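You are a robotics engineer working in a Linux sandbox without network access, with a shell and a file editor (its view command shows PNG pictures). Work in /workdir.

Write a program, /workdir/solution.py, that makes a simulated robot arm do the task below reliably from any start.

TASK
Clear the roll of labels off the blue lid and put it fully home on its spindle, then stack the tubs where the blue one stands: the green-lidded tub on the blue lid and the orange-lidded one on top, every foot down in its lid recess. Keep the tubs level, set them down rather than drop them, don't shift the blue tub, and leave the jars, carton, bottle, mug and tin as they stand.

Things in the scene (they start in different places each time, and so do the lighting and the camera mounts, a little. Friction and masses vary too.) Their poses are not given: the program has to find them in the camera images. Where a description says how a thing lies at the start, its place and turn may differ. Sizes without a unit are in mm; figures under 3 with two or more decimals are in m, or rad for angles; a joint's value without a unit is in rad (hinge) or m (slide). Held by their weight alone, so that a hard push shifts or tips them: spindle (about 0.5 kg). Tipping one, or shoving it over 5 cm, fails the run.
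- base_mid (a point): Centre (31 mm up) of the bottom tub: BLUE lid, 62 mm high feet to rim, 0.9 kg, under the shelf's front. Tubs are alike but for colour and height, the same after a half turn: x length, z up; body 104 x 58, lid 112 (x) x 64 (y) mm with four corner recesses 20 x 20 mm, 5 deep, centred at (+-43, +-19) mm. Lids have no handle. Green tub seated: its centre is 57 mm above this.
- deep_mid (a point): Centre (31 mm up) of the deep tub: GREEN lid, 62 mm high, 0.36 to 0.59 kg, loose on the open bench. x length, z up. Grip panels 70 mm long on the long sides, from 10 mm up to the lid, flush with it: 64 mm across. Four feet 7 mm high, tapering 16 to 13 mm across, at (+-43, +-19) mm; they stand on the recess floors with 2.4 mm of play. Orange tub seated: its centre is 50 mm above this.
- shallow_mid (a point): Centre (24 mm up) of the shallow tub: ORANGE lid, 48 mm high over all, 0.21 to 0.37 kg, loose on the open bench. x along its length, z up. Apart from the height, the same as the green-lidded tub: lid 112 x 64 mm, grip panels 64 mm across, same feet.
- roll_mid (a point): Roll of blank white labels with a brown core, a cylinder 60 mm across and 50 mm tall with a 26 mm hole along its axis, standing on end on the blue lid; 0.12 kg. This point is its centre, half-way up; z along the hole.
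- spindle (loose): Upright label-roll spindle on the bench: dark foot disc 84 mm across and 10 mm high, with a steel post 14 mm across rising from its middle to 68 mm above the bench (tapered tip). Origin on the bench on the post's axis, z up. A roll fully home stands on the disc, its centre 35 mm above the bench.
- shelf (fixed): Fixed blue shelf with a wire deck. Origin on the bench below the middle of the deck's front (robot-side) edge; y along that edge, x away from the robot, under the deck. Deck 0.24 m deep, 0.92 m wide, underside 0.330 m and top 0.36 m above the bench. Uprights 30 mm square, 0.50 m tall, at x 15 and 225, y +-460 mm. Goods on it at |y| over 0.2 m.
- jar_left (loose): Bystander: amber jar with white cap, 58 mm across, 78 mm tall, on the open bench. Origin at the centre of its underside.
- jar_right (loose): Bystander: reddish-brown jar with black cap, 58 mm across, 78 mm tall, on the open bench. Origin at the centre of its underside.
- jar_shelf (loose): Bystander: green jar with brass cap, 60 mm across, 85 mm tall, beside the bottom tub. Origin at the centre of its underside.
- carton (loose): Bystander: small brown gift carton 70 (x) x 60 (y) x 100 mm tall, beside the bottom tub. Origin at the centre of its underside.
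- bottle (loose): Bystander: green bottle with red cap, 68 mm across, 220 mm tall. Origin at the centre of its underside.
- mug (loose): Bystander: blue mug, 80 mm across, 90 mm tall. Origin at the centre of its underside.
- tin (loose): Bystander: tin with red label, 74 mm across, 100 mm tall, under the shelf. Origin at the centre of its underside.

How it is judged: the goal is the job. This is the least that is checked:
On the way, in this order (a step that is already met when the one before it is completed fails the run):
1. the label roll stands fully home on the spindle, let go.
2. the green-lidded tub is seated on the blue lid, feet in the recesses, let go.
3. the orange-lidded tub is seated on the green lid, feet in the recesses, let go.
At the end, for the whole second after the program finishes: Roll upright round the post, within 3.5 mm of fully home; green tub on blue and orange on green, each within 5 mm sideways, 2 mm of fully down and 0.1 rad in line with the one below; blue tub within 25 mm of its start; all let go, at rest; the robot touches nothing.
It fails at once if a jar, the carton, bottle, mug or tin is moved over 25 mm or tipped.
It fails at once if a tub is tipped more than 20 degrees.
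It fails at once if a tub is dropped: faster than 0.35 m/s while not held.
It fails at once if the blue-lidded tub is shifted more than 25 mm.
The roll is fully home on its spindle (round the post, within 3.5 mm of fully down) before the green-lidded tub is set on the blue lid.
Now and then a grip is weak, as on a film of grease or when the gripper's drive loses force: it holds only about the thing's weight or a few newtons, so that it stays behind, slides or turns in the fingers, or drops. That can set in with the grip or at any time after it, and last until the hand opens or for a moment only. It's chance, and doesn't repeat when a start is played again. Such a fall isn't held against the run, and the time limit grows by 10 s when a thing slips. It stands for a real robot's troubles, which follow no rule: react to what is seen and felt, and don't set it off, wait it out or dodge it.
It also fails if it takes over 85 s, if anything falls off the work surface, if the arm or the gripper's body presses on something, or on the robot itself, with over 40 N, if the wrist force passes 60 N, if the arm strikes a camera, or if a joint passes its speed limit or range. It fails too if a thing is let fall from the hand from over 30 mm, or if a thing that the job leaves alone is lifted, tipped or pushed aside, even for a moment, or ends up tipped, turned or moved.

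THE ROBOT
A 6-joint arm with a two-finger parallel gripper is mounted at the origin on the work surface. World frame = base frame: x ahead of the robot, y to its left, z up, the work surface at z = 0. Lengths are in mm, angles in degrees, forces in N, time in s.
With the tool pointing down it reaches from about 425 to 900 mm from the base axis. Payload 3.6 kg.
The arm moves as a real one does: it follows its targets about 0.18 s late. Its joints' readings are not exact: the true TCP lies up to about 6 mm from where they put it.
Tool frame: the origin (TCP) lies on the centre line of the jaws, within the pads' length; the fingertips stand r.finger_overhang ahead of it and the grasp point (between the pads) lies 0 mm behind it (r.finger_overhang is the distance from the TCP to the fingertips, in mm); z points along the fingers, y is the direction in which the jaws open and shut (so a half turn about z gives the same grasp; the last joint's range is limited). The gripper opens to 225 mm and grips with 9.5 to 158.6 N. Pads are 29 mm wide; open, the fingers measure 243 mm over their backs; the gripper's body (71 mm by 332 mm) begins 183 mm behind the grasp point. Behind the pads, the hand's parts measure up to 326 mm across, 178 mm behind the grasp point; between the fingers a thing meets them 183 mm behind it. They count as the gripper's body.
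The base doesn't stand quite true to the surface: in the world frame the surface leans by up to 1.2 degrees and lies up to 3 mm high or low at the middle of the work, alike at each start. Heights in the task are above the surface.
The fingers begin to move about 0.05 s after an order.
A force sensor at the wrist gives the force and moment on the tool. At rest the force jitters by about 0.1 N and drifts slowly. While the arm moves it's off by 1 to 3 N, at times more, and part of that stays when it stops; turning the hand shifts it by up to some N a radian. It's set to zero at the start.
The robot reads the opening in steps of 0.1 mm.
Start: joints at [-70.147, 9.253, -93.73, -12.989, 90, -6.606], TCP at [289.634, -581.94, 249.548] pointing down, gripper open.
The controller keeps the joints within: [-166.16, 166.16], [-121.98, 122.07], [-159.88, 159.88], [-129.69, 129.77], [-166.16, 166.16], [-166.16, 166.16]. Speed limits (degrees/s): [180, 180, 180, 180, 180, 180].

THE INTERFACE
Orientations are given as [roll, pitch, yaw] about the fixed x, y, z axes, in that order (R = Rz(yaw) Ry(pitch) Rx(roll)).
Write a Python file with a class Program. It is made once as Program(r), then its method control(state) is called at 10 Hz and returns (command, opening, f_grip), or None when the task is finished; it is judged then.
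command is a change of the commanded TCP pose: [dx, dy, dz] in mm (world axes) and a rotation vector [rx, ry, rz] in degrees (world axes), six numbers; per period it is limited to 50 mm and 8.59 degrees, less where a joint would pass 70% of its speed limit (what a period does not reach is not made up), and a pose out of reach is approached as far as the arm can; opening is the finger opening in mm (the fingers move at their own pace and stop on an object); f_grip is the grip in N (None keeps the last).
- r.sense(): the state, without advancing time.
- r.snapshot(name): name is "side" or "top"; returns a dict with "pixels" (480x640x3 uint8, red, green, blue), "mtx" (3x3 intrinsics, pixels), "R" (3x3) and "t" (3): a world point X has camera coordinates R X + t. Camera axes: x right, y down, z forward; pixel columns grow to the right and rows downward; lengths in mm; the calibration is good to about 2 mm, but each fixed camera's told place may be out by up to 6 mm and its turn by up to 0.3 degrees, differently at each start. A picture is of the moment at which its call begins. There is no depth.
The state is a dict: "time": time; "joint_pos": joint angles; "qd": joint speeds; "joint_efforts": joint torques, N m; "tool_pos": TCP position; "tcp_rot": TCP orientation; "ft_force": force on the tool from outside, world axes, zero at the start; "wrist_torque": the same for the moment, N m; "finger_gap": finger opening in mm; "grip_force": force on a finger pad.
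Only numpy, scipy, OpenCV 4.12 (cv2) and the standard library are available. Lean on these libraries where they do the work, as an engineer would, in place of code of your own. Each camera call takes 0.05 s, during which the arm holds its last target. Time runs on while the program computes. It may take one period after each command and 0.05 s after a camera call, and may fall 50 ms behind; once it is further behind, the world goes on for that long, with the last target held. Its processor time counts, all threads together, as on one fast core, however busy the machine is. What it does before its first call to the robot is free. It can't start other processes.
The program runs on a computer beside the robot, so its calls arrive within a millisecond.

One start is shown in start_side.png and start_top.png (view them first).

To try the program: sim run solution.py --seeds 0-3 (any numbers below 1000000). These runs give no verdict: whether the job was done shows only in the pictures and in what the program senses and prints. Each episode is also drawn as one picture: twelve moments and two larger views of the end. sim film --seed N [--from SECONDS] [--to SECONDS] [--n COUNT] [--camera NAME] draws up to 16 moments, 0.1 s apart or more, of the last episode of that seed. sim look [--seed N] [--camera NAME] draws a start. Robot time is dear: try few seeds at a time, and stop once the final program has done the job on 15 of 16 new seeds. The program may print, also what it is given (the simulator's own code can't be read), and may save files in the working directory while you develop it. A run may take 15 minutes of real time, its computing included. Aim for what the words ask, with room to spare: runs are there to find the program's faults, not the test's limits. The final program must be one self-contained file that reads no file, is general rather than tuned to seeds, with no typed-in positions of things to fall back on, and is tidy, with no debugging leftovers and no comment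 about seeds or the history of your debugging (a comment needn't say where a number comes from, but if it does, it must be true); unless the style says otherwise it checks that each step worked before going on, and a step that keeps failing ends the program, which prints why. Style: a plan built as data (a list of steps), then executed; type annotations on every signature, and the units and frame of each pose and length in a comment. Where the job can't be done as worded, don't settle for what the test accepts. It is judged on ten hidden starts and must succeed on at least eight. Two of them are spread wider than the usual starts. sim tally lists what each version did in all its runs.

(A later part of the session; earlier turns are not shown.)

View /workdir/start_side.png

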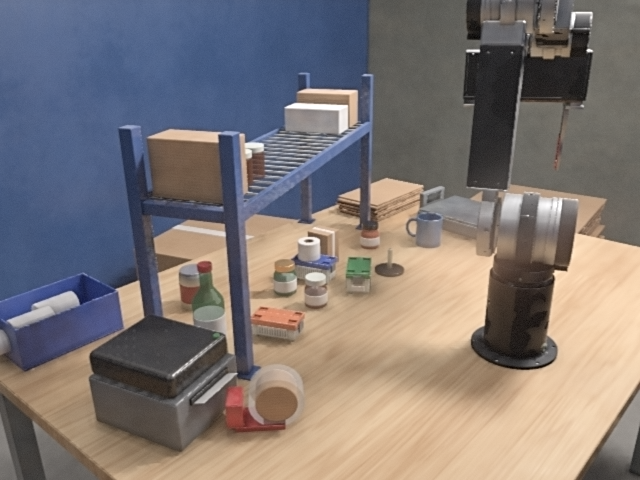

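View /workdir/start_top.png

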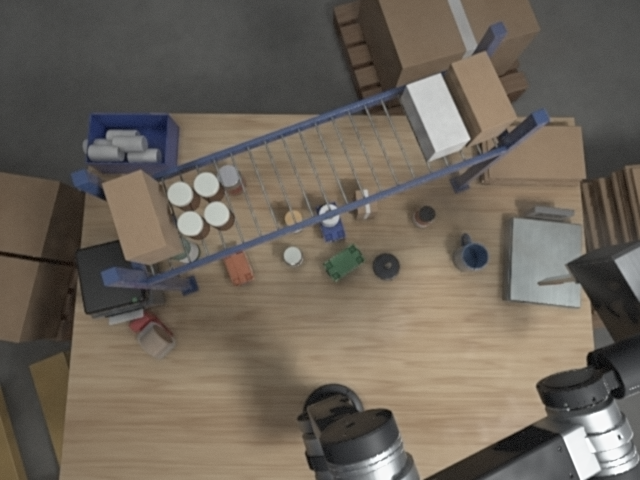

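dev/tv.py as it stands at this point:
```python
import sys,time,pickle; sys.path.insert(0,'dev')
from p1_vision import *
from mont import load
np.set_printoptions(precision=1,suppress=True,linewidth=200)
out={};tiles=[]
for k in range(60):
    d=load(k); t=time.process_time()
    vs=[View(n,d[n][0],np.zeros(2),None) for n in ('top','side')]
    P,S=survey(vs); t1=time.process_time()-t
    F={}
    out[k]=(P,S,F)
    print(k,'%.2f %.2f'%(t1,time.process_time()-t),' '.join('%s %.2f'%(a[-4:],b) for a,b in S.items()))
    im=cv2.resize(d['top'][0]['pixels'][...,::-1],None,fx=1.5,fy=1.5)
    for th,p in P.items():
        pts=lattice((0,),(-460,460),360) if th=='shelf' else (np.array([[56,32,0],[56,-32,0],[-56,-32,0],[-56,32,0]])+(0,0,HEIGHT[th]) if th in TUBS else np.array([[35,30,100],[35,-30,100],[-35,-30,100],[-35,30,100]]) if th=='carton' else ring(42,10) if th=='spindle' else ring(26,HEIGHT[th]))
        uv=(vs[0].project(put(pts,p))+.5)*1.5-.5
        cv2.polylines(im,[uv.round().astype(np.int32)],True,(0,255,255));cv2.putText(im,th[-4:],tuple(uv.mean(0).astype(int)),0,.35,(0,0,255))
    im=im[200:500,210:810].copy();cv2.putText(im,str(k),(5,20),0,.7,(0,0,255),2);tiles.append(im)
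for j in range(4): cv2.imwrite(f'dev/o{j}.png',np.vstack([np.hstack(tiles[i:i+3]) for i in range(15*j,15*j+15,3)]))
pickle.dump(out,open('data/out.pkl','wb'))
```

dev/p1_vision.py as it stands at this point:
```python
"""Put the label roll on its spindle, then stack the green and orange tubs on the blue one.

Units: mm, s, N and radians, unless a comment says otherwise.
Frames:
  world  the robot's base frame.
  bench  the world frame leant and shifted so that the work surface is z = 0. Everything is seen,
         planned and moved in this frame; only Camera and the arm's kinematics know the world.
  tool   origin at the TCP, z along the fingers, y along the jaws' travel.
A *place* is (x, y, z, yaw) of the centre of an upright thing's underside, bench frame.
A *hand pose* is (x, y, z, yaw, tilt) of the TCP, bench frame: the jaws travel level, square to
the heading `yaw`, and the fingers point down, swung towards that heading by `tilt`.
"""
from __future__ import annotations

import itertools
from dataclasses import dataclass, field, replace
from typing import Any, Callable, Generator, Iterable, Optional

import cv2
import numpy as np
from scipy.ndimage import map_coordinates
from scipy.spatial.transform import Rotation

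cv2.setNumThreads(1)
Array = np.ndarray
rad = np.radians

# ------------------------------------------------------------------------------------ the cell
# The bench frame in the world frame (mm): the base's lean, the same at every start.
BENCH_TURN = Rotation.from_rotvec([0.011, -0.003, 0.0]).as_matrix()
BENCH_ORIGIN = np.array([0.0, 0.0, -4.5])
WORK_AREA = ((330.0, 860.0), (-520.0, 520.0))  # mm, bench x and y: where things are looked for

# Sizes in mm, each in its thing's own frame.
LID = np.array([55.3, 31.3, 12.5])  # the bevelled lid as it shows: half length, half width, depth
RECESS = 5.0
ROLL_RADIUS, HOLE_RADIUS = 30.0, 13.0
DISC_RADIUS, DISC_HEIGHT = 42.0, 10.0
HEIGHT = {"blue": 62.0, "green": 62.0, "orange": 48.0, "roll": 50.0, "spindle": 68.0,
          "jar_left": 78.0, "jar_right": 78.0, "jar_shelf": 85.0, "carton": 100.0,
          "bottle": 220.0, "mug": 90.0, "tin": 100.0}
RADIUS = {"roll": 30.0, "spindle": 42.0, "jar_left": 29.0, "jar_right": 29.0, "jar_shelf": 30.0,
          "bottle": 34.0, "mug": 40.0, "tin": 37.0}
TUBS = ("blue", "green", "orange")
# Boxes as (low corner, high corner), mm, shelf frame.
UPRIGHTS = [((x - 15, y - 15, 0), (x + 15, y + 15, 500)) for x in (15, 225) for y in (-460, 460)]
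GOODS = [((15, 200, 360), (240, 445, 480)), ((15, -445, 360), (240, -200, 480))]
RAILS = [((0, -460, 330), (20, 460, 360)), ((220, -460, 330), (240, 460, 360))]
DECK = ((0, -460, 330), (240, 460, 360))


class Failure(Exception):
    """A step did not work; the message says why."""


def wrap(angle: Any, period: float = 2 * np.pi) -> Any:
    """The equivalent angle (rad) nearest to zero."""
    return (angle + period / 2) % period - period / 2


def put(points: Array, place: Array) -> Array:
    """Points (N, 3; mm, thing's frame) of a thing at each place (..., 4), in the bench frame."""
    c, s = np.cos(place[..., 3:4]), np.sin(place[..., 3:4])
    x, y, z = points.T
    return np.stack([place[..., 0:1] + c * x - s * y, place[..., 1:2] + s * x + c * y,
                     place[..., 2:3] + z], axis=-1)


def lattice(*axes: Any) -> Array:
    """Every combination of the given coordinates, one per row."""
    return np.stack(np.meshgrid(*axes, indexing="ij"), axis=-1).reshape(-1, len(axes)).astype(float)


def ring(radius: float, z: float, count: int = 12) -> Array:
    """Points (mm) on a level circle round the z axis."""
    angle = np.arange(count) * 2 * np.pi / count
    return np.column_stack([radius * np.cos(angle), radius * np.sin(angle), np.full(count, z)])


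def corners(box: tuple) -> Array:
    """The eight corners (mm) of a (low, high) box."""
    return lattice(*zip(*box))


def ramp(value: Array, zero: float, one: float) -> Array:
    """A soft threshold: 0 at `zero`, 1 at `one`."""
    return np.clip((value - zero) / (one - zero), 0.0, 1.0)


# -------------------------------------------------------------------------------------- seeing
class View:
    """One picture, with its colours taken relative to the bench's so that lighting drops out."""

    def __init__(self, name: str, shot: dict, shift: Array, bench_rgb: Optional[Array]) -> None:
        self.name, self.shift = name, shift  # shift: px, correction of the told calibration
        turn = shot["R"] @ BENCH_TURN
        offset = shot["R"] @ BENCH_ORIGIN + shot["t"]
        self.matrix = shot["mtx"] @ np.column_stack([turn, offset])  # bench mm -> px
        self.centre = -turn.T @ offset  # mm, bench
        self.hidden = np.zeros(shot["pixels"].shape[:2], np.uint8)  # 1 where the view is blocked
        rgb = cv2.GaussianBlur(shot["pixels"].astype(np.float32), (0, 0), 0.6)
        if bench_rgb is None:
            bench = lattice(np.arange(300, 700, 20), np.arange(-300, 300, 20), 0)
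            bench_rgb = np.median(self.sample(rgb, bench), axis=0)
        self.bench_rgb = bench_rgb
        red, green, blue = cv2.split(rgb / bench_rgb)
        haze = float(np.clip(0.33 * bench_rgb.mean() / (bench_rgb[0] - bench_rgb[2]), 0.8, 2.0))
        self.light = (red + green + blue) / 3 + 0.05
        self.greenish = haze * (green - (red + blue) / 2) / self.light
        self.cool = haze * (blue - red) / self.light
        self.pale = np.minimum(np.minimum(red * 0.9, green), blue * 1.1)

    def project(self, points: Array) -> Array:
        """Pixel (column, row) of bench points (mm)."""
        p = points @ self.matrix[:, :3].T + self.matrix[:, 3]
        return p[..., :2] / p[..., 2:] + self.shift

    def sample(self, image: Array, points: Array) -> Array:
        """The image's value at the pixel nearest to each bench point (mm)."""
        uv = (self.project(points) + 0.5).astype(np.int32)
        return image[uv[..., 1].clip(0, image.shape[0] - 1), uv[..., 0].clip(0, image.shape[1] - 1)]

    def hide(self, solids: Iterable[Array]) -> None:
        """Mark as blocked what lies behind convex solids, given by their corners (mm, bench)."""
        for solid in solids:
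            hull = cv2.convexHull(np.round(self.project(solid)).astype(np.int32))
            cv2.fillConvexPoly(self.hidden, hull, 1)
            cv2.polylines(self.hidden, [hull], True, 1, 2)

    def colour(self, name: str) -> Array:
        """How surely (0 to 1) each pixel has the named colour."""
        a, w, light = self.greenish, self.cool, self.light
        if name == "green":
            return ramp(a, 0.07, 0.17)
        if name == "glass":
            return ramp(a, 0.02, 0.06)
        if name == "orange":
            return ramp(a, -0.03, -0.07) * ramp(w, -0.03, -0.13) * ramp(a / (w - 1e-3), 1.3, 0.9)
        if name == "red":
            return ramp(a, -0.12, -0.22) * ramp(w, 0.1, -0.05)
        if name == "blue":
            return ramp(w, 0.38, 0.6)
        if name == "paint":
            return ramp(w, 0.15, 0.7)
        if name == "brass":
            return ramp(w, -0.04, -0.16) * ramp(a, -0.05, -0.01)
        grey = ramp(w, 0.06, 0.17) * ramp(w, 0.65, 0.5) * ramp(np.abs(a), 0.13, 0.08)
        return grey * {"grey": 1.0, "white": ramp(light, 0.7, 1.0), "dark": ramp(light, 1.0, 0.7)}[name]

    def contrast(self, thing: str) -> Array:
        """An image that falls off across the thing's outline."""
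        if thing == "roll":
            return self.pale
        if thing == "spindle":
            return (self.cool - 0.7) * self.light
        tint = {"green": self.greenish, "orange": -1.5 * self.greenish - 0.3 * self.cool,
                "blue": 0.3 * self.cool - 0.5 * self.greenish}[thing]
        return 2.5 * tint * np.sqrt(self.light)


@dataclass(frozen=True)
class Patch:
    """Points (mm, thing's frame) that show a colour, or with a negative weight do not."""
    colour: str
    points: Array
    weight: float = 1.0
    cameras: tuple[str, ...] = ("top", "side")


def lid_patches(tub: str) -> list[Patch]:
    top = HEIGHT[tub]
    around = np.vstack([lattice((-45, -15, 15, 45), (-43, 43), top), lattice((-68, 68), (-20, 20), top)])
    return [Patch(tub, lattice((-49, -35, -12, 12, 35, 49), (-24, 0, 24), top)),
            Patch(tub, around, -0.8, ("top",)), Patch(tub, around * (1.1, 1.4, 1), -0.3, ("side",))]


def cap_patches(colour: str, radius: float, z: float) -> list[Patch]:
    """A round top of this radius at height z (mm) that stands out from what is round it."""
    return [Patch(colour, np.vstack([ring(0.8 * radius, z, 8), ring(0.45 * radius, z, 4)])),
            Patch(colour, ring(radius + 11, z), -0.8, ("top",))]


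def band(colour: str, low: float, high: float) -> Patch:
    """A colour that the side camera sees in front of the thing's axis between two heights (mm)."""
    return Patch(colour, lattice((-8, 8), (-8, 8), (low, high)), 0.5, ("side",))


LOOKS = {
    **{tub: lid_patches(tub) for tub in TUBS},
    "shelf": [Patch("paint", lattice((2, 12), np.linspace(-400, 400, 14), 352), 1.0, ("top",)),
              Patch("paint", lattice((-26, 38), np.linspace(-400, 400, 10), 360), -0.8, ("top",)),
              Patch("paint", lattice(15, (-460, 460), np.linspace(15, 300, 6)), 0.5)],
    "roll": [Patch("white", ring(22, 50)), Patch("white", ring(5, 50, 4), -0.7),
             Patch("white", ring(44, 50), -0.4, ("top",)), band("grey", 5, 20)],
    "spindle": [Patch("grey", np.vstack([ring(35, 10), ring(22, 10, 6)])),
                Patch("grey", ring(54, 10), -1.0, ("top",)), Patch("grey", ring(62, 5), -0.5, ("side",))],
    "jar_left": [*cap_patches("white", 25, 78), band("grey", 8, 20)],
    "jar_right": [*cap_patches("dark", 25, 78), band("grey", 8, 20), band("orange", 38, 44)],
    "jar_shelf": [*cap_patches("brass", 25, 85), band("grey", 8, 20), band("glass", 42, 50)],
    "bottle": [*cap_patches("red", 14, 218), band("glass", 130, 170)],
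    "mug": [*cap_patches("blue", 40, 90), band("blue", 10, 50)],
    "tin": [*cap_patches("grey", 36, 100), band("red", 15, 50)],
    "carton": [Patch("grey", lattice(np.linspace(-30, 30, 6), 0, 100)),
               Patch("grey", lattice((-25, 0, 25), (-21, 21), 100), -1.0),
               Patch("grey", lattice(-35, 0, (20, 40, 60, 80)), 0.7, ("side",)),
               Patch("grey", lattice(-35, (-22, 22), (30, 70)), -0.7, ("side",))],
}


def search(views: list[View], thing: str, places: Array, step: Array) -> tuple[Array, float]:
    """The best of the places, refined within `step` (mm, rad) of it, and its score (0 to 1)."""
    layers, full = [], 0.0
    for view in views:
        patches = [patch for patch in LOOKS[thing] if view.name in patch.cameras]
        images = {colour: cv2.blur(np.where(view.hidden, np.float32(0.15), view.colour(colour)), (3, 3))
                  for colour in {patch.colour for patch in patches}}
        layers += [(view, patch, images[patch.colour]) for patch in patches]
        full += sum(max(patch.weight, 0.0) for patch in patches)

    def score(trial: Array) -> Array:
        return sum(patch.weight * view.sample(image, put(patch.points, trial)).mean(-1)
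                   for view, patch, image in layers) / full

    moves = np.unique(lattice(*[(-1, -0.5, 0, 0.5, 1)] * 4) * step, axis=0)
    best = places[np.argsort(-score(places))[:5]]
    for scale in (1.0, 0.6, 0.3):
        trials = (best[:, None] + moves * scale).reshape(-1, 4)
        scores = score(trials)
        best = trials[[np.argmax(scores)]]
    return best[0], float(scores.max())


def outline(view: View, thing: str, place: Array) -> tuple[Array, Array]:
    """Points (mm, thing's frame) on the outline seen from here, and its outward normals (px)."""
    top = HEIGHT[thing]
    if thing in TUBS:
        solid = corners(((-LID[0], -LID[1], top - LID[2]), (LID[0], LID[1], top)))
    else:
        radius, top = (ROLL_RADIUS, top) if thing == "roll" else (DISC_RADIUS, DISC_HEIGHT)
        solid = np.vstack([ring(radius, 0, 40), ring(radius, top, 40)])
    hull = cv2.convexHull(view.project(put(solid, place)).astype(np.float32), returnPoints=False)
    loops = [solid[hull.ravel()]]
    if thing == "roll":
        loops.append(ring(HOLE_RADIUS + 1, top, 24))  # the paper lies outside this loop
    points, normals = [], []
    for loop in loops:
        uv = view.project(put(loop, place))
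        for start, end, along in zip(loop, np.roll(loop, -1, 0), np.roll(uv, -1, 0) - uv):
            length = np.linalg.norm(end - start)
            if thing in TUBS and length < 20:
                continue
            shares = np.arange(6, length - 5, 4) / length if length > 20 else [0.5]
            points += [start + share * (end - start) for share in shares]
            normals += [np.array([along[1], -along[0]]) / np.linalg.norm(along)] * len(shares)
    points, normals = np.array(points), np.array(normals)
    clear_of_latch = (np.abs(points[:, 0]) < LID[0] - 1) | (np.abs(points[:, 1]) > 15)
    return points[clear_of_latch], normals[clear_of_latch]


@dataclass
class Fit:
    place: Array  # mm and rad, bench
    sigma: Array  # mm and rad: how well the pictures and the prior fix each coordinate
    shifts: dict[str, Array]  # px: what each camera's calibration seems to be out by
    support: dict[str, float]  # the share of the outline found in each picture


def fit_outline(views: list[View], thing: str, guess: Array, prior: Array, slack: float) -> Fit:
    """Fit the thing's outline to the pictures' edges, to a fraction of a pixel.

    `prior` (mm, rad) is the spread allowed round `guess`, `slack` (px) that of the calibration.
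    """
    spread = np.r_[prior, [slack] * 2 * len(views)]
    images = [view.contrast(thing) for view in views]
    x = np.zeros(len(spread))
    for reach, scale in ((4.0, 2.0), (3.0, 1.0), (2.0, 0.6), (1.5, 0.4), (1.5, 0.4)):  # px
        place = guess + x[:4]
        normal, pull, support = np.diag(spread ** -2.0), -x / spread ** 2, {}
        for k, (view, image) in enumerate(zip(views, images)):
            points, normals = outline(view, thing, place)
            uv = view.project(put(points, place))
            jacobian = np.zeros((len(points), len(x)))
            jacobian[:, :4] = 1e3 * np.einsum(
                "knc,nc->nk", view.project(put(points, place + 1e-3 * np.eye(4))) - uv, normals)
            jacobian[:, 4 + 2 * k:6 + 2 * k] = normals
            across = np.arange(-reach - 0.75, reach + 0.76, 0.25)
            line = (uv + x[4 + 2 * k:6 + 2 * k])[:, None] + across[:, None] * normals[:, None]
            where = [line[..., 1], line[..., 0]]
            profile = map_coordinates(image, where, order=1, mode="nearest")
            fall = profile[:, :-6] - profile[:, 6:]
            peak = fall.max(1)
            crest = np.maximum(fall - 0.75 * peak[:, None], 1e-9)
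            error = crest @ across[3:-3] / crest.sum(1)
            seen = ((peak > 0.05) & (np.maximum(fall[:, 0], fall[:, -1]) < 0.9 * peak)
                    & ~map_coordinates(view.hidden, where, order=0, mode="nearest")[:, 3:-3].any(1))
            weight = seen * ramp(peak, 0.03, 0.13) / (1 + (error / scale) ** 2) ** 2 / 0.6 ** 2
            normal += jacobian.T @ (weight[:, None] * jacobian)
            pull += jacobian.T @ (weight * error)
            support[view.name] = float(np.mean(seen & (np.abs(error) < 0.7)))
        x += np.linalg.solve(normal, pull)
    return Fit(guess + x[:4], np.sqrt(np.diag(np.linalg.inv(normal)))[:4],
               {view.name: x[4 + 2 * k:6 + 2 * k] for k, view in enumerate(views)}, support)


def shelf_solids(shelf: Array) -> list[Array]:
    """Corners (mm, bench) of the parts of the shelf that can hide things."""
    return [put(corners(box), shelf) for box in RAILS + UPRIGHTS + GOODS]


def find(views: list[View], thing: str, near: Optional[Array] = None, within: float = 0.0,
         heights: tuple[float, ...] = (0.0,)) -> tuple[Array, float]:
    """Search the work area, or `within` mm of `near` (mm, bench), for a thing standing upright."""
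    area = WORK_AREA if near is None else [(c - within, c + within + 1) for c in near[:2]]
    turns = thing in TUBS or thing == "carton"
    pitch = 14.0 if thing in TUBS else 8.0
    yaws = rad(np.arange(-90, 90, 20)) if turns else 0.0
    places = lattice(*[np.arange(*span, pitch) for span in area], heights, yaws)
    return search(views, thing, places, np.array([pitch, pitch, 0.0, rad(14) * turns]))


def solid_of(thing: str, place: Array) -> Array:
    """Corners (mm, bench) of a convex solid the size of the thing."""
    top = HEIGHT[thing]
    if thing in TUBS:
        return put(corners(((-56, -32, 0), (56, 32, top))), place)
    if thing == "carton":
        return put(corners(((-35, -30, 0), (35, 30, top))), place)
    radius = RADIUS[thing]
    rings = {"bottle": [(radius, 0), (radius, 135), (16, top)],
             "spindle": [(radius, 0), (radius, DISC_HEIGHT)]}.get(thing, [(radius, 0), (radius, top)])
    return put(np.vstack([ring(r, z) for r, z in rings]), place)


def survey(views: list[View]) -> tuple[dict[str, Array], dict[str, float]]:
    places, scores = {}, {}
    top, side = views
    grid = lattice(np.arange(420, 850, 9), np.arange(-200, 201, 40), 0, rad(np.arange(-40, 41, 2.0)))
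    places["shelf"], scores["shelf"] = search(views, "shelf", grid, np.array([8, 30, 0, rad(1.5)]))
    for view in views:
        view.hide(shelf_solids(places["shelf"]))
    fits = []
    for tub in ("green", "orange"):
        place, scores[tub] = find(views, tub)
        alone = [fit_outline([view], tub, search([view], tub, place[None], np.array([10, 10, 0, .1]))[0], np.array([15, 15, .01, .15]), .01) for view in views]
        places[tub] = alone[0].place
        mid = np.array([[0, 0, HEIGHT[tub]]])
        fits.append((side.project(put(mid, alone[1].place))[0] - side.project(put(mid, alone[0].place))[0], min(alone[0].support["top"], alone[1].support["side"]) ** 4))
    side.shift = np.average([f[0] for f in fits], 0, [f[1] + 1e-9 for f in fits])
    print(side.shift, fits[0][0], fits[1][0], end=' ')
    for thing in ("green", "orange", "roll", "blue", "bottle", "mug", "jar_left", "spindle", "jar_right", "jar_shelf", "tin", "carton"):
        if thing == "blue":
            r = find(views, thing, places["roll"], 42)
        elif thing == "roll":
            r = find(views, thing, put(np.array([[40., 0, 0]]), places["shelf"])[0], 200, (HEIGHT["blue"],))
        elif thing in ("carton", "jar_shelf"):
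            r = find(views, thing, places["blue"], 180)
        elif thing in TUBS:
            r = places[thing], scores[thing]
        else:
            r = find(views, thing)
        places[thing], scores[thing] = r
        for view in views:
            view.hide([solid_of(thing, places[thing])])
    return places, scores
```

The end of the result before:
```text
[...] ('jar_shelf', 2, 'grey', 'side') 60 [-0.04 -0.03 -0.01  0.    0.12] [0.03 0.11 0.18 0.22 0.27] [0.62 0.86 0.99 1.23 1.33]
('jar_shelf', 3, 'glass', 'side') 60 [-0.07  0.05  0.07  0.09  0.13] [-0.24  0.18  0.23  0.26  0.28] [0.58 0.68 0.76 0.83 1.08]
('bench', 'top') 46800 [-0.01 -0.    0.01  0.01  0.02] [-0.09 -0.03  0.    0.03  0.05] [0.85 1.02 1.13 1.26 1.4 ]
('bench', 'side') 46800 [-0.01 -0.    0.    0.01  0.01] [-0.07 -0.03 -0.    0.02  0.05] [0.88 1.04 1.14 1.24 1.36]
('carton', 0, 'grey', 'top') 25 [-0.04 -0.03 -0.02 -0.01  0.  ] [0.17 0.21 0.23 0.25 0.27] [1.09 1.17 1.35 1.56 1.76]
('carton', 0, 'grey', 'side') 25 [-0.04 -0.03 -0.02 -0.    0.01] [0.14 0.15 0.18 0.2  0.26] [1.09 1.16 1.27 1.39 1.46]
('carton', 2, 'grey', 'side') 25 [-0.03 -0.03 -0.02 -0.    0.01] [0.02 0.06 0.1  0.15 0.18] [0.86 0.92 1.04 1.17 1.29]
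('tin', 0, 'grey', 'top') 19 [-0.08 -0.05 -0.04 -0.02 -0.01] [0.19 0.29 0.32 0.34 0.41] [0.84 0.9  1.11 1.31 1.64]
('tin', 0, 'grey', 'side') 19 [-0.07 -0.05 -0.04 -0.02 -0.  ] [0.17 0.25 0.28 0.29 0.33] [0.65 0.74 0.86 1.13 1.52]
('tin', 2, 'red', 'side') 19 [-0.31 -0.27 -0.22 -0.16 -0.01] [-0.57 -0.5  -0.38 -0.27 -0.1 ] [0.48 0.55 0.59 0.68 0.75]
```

```bash
cd /workdir; python3 - <<'E'
s=open('dev/p1_vision.py').read()
a=s.index('        if name == "brass"');b=s.index('    def contrast(')
s=s[:a]+'''        if name == "brass":
            return ramp(w, -0.02, -0.1) * ramp(a, -0.01, 0.02)
        if name == "wood":
            return ramp(np.abs(w), 0.17, 0.09) * ramp(np.abs(a), 0.06, 0.03)
        if name == "rust":
            return ramp(a, -0.03, -0.07) * ramp(w, 0.05, -0.05)
        grey = ramp(w, 0.04, 0.13) * ramp(w, 0.52, 0.42) * ramp(np.abs(a), 0.11, 0.07)
        return grey * {"grey": 1.0, "white": ramp(light, 0.8, 1.1), "dark": ramp(light, 1.05, 0.8)}[name]

'''+s[b:]
a=s.index('def lid_patches');b=s.index('def outline(')
s=s[:a]+'''def lid_patches(tub: str) -> list[Patch]:
    top = HEIGHT[tub]
    around = np.vstack([lattice((-45, -15, 15, 45), (-42, 42), top), lattice((-66, 66), (-20, 0, 20), top)])
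    inside = lattice((-49, -35, -12, 12, 35, 49), (-24, 0, 24), top)
    return [Patch(tub, inside, 1.5, TOP), Patch(tub, inside, 0.7, SIDE), Patch(tub, around, -1.5, TOP),
            Patch(tub, around * (1.1, 1.4, 1), -0.4, SIDE)]


def disc_patches(colour: str, radius: float, z: float) -> list[Patch]:
    """A round top of this radius at height z (mm), with the bench showing round it from above."""
    inside = np.vstack([ring(0.8 * radius, z, 10), ring(0.45 * radius, z, 4)])
    return [Patch(colour, inside, 1.5, TOP), Patch(colour, inside, 0.6, SIDE),
            Patch("wood", ring(radius + 11, z), 1.0, TOP), Patch(colour, ring(radius + 10, z), -0.5, TOP)]


def band(colour: str, low: float, high: float) -> Patch:
    """A colour that the side camera sees in front of the thing's axis between two heights (mm)."""
    return Patch(colour, lattice((-8, 8), (-8, 8), (low, high)), 0.5, SIDE)


LOOKS = {
    **{tub: lid_patches(tub) for tub in TUBS},
    "shelf": [Patch("paint", lattice((2, 12), np.linspace(-400, 400, 14), 352), 1.5, TOP),
              Patch("paint", lattice((-26, 38), np.linspace(-400, 400, 10), 360), -1.0, TOP),
              Patch("paint", lattice(15, (-460, 460), np.linspace(15, 300, 6)), 0.5)],
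    "roll": [Patch("white", ring(22, 50)), Patch("white", ring(5, 50, 4), -0.5),
             Patch("white", ring(44, 50), -0.5, TOP), band("grey", 5, 20)],
    "spindle": [*disc_patches("grey", DISC_RADIUS, DISC_HEIGHT), Patch("wood", ring(62, 5), 0.4, SIDE),
                Patch("white", ring(28, DISC_HEIGHT), -1.0, TOP)],
    "jar_left": [*disc_patches("white", 25, 78), band("grey", 8, 20)],
    "jar_right": [*disc_patches("dark", 25, 78), band("grey", 8, 20), band("rust", 38, 44)],
    "jar_shelf": [*disc_patches("brass", 25, 85), band("grey", 8, 20), band("glass", 42, 50)],
    "bottle": [*disc_patches("red", 14, 218)[:2], band("glass", 130, 170), band("grey", 50, 90)],
    "mug": [*disc_patches("blue", 40, 90), band("paint", 10, 50)],
    "tin": [*disc_patches("grey", 36, 100), band("red", 15, 50), band("red", 25, 40)],
    "carton": [Patch("white", lattice(np.linspace(-30, 30, 6), 0, 100)),
               Patch("wood", lattice((-25, 0, 25), (-21, 21), 100)),
               Patch("grey", lattice(-35, 0, (20, 40, 60, 80)), 0.5, SIDE),
               Patch("grey", lattice(-35, (-22, 22), (30, 70)), -0.5, SIDE)],
}


def search(views: list[View], thing: str, places: Array, step: Array) -> tuple[Array, float]:
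    """The best of the places, refined within `step` (mm, rad) of it, and its score (0 to 1).

    The score is the weighted geometric mean of how well each patch shows, so all must be there.
    """
    layers = []
    for view in views:
        patches = [patch for patch in LOOKS[thing] if view.name in patch.cameras]
        colours = {name: view.colour(name) for name in {patch.colour for patch in patches}}
        for patch in patches:
            image = colours[patch.colour] if patch.weight > 0 else 1 - colours[patch.colour]
            unknown = np.float32(0.3 if patch.weight > 0 and patch.colour != "wood" else 0.7)
            layers.append((view, patch, cv2.blur(np.where(view.hidden, unknown, image), (2, 2))))
    total = sum(abs(patch.weight) for _, patch, _ in layers)

    def score(trial: Array) -> Array:
        logs = sum(abs(patch.weight) * np.log(0.05 + 0.95 * view.sample(image, put(patch.points, trial)).mean(-1))
                   for view, patch, image in layers)
        return np.exp(logs / total)

    moves = np.unique(lattice(*[(-1, -0.5, 0, 0.5, 1)] * 4) * step, axis=0)
    best = places[np.argsort(-score(places))[:5]]
    for scale in (1.0, 0.6, 0.3):
        trials = (best[:, None] + moves * scale).reshape(-1, 4)
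        scores = score(trials)
        best = trials[[np.argmax(scores)]]
    return best[0], float(scores.max())


'''+s[b:]
s=s.replace('cv2.blur(np.where(view.hidden, unknown, image), (2, 2))','cv2.GaussianBlur(np.where(view.hidden, unknown, image), (3, 3), 0.7)')
s=s.replace('@dataclass(frozen=True)\nclass Patch','TOP, SIDE = ("top",), ("side",)\n\n\n@dataclass(frozen=True)\nclass Patch').replace('= ("top", "side")','= TOP + SIDE')
s=s.replace('((330.0, 860.0), (-520.0, 520.0))','((270.0, 830.0), (-500.0, 520.0))').replace('    print(side.shift, fits[0][0], fits[1][0], end=\' \')\n','')
s=s.replace('"jar_left", "spindle", "jar_right"','"jar_left", "jar_right", "spindle"')
open('dev/p1_vision.py','w').write(s)
E
export OMP_NUM_THREADS=1 OPENBLAS_NUM_THREADS=1; python3 dev/tv.py
```

View /workdir/dev/o2.png

View /workdir/dev/o3.png

```text
0 0.69 0.69 helf 0.85 reen 0.88 ange 0.75 roll 0.96 blue 0.71 ttle 0.88 mug 0.79 left 0.93 ight 0.85 ndle 0.97 helf 0.68 tin 0.70 rton 0.81
1 0.69 0.69 helf 0.82 reen 0.99 ange 0.96 roll 0.95 blue 0.73 ttle 0.97 mug 0.76 left 0.99 ight 0.89 ndle 0.87 helf 0.80 tin 0.56 rton 0.98
2 0.65 0.65 helf 0.67 reen 0.98 ange 0.96 roll 0.96 blue 0.73 ttle 0.76 mug 0.82 left 0.99 ight 0.86 ndle 0.97 helf 0.64 tin 0.76 rton 0.86
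3 0.61 0.61 helf 0.83 reen 0.97 ange 0.98 roll 0.96 blue 0.71 ttle 0.95 mug 0.86 left 1.00 ight 0.83 ndle 0.96 helf 0.66 tin 0.81 rton 0.96
4 0.62 0.62 helf 0.71 reen 0.99 ange 0.99 roll 0.96 blue 0.70 ttle 0.85 mug 0.79 left 0.99 ight 0.90 ndle 0.95 helf 0.63 tin 0.57 rton 0.97
5 0.58 0.58 helf 0.79 reen 0.93 ange 0.89 roll 0.93 blue 0.69 ttle 0.94 mug 0.74 left 0.95 ight 0.90 ndle 0.94 helf 0.63 tin 0.62 rton 0.84
6 0.68 0.68 helf 0.68 reen 1.00 ange 0.61 roll 0.94 blue 0.69 ttle 0.96 mug 0.58 left 0.91 ight 0.78 ndle 0.92 helf 0.89 tin 0.53 rton 0.84
7 0.60 0.60 helf 0.73 reen 0.99 ange 0.95 roll 0.98 blue 0.60 ttle 0.96 mug 0.59 left 0.97 ight 0.74 ndle 0.90 helf 0.75 tin 0.60 rton 0.87
8 0.67 0.67 helf 0.62 reen 0.90 ange 0.86 roll 0.96 blue 0.71 ttle 0.85 mug 0.65 left 1.00 ight 0.81 ndle 0.90 helf 0.55 tin 0.81 rton 0.76
9 0.67 0.67 helf 0.79 reen 0.87 ange 0.85 roll 0.95 blue 0.69 ttle 0.79 mug 0.76 left 0.87 ight 0.90 ndle 0.88 helf 0.82 tin 0.76 rton 0.70
10 0.65 0.65 helf 0.77 reen 0.97 ange 0.98 roll 0.97 blue 0.71 ttle 0.90 mug 0.76 left 0.82 ight 0.74 ndle 0.87 helf 0.46 tin 0.59 rton 0.85
11 0.67 0.67 helf 0.70 reen 1.00 ange 0.99 roll 0.82 blue 0.71 ttle 0.59 mug 0.73 left 0.84 ight 0.67 ndle 1.00 helf 0.62 tin 0.69 rton 0.76
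12 0.69 0.69 helf 0.81 reen 0.96 ange 0.91 roll 0.96 blue 0.72 ttle 0.89 mug 0.67 left 1.00 ight 0.86 ndle 0.82 helf 0.85 tin 0.73 rton 0.74
13 0.60 0.60 helf 0.66 reen 0.92 ange 0.91 roll 0.88 blue 0.72 ttle 0.49 mug 0.71 left 0.95 ight 0.70 ndle 0.88 helf 0.69 tin 0.56 rton 0.90
14 0.58 0.58 helf 0.67 reen 0.98 ange 0.98 roll 0.93 blue 0.71 ttle 0.89 mug 0.72 left 0.85 ight 0.72 ndle 0.99 helf 0.66 tin 0.65 rton 0.84
15 0.59 0.59 helf 0.64 reen 0.70 ange 0.94 roll 0.85 blue 0.68 ttle 0.67 mug 0.59 left 0.79 ight 0.59 ndle 0.96 helf 0.70 tin 0.53 rton 0.56
16 0.62 0.62 helf 0.81 reen 1.00 ange 0.99 roll 0.97 blue 0.75 ttle 0.97 mug 0.65 left 0.92 ight 0.87 ndle 0.93 helf 0.79 tin 0.60 rton 0.70
17 0.63 0.63 helf 0.71 reen 0.99 ange 0.98 roll 0.96 blue 0.72 ttle 0.92 mug 0.72 left 0.93 ight 0.81 ndle 0.97 helf 0.92 tin 0.59 rton 0.88
18 0.58 0.58 helf 0.72 reen 1.00 ange 0.85 roll 0.92 blue 0.67 ttle 0.96 mug 0.55 left 0.82 ight 0.63 ndle 0.64 helf 0.67 tin 0.90 rton 0.78
19 0.56 0.56 helf 0.82 reen 0.95 ange 0.92 roll 0.89 blue 0.70 ttle 0.98 mug 0.87 left 0.96 ight 0.72 ndle 0.94 helf 0.65 tin 0.85 rton 0.70
20 0.56 0.56 helf 0.76 reen 0.96 ange 0.88 roll 0.96 blue 0.72 ttle 0.92 mug 0.59 left 0.97 ight 0.79 ndle 0.97 helf 0.82 tin 0.60 rton 0.64
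21 0.58 0.58 helf 0.62 reen 0.90 ange 0.91 roll 0.92 blue 0.65 ttle 0.62 mug 0.79 left 0.94 ight 0.75 ndle 0.97 helf 0.56 tin 0.62 rton 0.79
22 0.57 0.57 helf 0.65 reen 0.99 ange 0.92 roll 0.97 blue 0.71 ttle 0.89 mug 0.68 left 0.91 ight 0.70 ndle 0.92 helf 0.84 tin 0.56 rton 0.75
23 0.58 0.58 helf 0.68 reen 0.82 ange 0.90 roll 0.97 blue 0.71 ttle 0.62 mug 0.79 left 0.88 ight 0.82 ndle 0.92 helf 0.60 tin 0.67 rton 0.80
24 0.58 0.58 helf 0.74 reen 0.99 ange 0.99 roll 0.97 blue 0.71 ttle 0.39 mug 0.66 left 0.99 ight 0.83 ndle 0.92 helf 0.69 tin 0.89 rton 0.82
25 0.56 0.56 helf 0.51 reen 0.84 ange 0.86 roll 0.59 blue 0.49 ttle 0.71 mug 0.48 left 0.65 ight 0.67 ndle 0.94 helf 0.61 tin 0.58 rton 0.76
26 0.53 0.53 helf 0.65 reen 0.92 ange 0.91 roll 0.98 blue 0.66 ttle 0.72 mug 0.79 left 0.87 ight 0.95 ndle 0.98 helf 0.51 tin 0.65 rton 0.85
27 0.54 0.54 helf 0.74 reen 0.98 ange 0.95 roll 0.93 blue 0.68 ttle 0.94 mug 0.59 left 0.99 ight 0.87 ndle 0.98 helf 0.72 tin 0.57 rton 0.82
28 0.55 0.55 helf 0.69 reen 0.86 ange 0.88 roll 0.97 blue 0.69 ttle 0.78 mug 0.64 left 0.98 ight 0.84 ndle 0.95 helf 0.62 tin 0.58 rton 0.71
29 0.57 0.57 helf 0.86 reen 0.94 ange 0.98 roll 0.92 blue 0.75 ttle 0.84 mug 0.82 left 0.98 ight 0.94 ndle 0.87 helf 0.63 tin 0.62 rton 0.85
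30 0.55 0.55 helf 0.65 reen 0.91 ange 0.92 roll 0.85 blue 0.71 ttle 0.86 mug 0.81 left 0.68 ight 0.74 ndle 0.99 helf 0.67 tin 0.67 rton 0.79
31 0.56 0.56 helf 0.70 reen 0.97 ange 0.97 roll 0.97 blue 0.71 ttle 0.92 mug 0.61 left 0.95 ight 0.89 ndle 0.94 helf 0.55 tin 0.65 rton 0.82
32 0.53 0.53 helf 0.83 reen 0.95 ange 0.89 roll 0.96 blue 0.69 ttle 0.74 mug 0.64 left 0.99 ight 0.80 ndle 0.92 helf 0.85 tin 0.60 rton 0.75
33 0.54 0.54 helf 0.80 reen 0.97 ange 0.99 roll 0.95 blue 0.73 ttle 0.60 mug 0.74 left 0.93 ight 0.88 ndle 0.96 helf 0.57 tin 0.72 rton 0.83
34 0.52 0.52 helf 0.53 reen 0.77 ange 0.91 roll 0.59 blue 0.47 ttle 0.69 mug 0.80 left 0.69 ight 0.57 ndle 0.76 helf 0.44 tin 0.56 rton 0.65
35 0.54 0.54 helf 0.75 reen 0.89 ange 0.86 roll 0.96 blue 0.74 ttle 0.85 mug 0.70 left 0.83 ight 0.91 ndle 0.98 helf 0.79 tin 0.62 rton 0.75
36 0.55 0.55 helf 0.62 reen 0.98 ange 0.94 roll 0.96 blue 0.61 ttle 0.74 mug 0.57 left 0.94 ight 0.77 ndle 0.91 helf 0.69 tin 0.76 rton 0.77
37 0.55 0.55 helf 0.68 reen 0.74 ange 0.86 roll 0.95 blue 0.62 ttle 0.63 mug 0.59 left 0.90 ight 0.80 ndle 0.95 helf 0.45 tin 0.63 rton 0.75
38 0.56 0.56 helf 0.78 reen 1.00 ange 0.66 roll 0.96 blue 0.66 ttle 0.95 mug 0.74 left 0.92 ight 0.77 ndle 0.97 helf 0.61 tin 0.58 rton 0.93
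39 0.56 0.56 helf 0.68 reen 0.98 ange 0.94 roll 0.92 blue 0.70 ttle 0.79 mug 0.58 left 0.61 ight 0.74 ndle 0.96 helf 0.67 tin 0.53 rton 0.76
40 0.56 0.56 helf 0.76 reen 0.99 ange 0.97 roll 0.98 blue 0.72 ttle 0.91 mug 0.69 left 0.99 ight 0.74 ndle 0.97 helf 0.57 tin 0.80 rton 1.00
41 0.56 0.56 helf 0.47 reen 0.99 ange 0.94 roll 0.89 blue 0.60 ttle 0.88 mug 0.58 left 0.82 ight 0.60 ndle 0.97 helf 0.52 tin 0.56 rton 0.72
42 0.57 0.57 helf 0.51 reen 0.94 ange 0.72 roll 0.95 blue 0.70 ttle 0.68 mug 0.59 left 0.93 ight 0.83 ndle 0.90 helf 0.61 tin 0.63 rton 0.73
43 0.54 0.54 helf 0.80 reen 1.00 ange 0.87 roll 0.96 blue 0.71 ttle 0.85 mug 0.77 left 0.98 ight 0.95 ndle 0.89 helf 0.75 tin 0.74 rton 0.87
44 0.51 0.51 helf 0.74 reen 0.99 ange 0.99 roll 0.96 blue 0.62 ttle 0.42 mug 0.79 left 0.80 ight 0.82 ndle 0.87 helf 0.64 tin 0.60 rton 0.81
45 0.51 0.51 helf 0.76 reen 0.93 ange 0.93 roll 0.94 blue 0.70 ttle 0.90 mug 0.59 left 0.98 ight 0.84 ndle 0.92 helf 0.64 tin 0.61 rton 0.52
46 0.53 0.53 helf 0.80 reen 0.92 ange 0.95 roll 0.88 blue 0.69 ttle 0.94 mug 0.59 left 0.88 ight 0.72 ndle 0.70 helf 0.68 tin 0.59 rton 0.89
47 0.53 0.53 helf 0.61 reen 0.92 ange 0.91 roll 0.95 blue 0.70 ttle 0.86 mug 0.82 left 0.92 ight 0.84 ndle 0.88 helf 0.87 tin 0.70 rton 0.77
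48 0.54 0.54 helf 0.76 reen 0.97 ange 0.97 roll 0.85 blue 0.73 ttle 0.59 mug 0.61 left 0.88 ight 0.88 ndle 0.97 helf 0.69 tin 0.65 rton 0.80
49 0.56 0.56 helf 0.87 reen 0.95 ange 0.88 roll 0.94 blue 0.70 ttle 0.98 mug 0.59 left 0.83 ight 0.59 ndle 0.86 helf 0.73 tin 0.55 rton 0.82
50 0.56 0.56 helf 0.58 reen 0.94 ange 0.90 roll 0.87 blue 0.65 ttle 0.73 mug 0.58 left 0.96 ight 0.87 ndle 0.82 helf 0.69 tin 0.59 rton 0.82
51 0.56 0.56 helf 0.79 reen 0.98 ange 0.96 roll 0.89 blue 0.73 ttle 0.99 mug 0.77 left 0.98 ight 0.78 ndle 0.95 helf 0.89 tin 0.79 rton 0.88
52 0.51 0.51 helf 0.72 reen 0.99 ange 0.98 roll 0.96 blue 0.71 ttle 0.95 mug 0.65 left 0.83 ight 0.78 ndle 0.92 helf 0.60 tin 0.90 rton 0.79
53 0.52 0.52 helf 0.68 reen 1.00 ange 0.94 roll 0.86 blue 0.73 ttle 0.59 mug 0.73 left 0.79 ight 0.61 ndle 0.87 helf 0.72 tin 0.59 rton 0.73
54 0.52 0.52 helf 0.83 reen 0.97 ange 0.95 roll 0.91 blue 0.68 ttle 0.92 mug 0.65 left 0.85 ight 0.74 ndle 0.96 helf 0.68 tin 0.70 rton 0.86
55 0.53 0.53 helf 0.80 reen 0.91 ange 0.94 roll 0.93 blue 0.71 ttle 0.97 mug 0.66 left 0.85 ight 0.69 ndle 0.96 helf 0.81 tin 0.56 rton 0.88
56 0.53 0.53 helf 0.90 reen 1.00 ange 0.95 roll 0.92 blue 0.74 ttle 0.96 mug 0.75 left 0.99 ight 0.82 ndle 0.96 helf 0.75 tin 0.82 rton 0.80
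57 0.51 0.51 helf 0.77 reen 0.94 ange 0.94 roll 0.95 blue 0.68 ttle 0.82 mug 0.71 left 0.86 ight 0.91 ndle 0.89 helf 0.63 tin 0.71 rton 0.90
58 0.54 0.54 helf 0.73 reen 0.98 ange 0.98 roll 0.96 blue 0.69 ttle 0.50 mug 0.78 left 0.99 ight 0.79 ndle 0.95 helf 0.72 tin 0.72 rton 0.70
59 0.55 0.55 helf 0.73 reen 0.98 ange 0.96 roll 0.91 blue 0.69 ttle 0.96 mug 0.68 left 0.92 ight 0.69 ndle 0.94 helf 0.83 tin 0.65 rton 0.68
```

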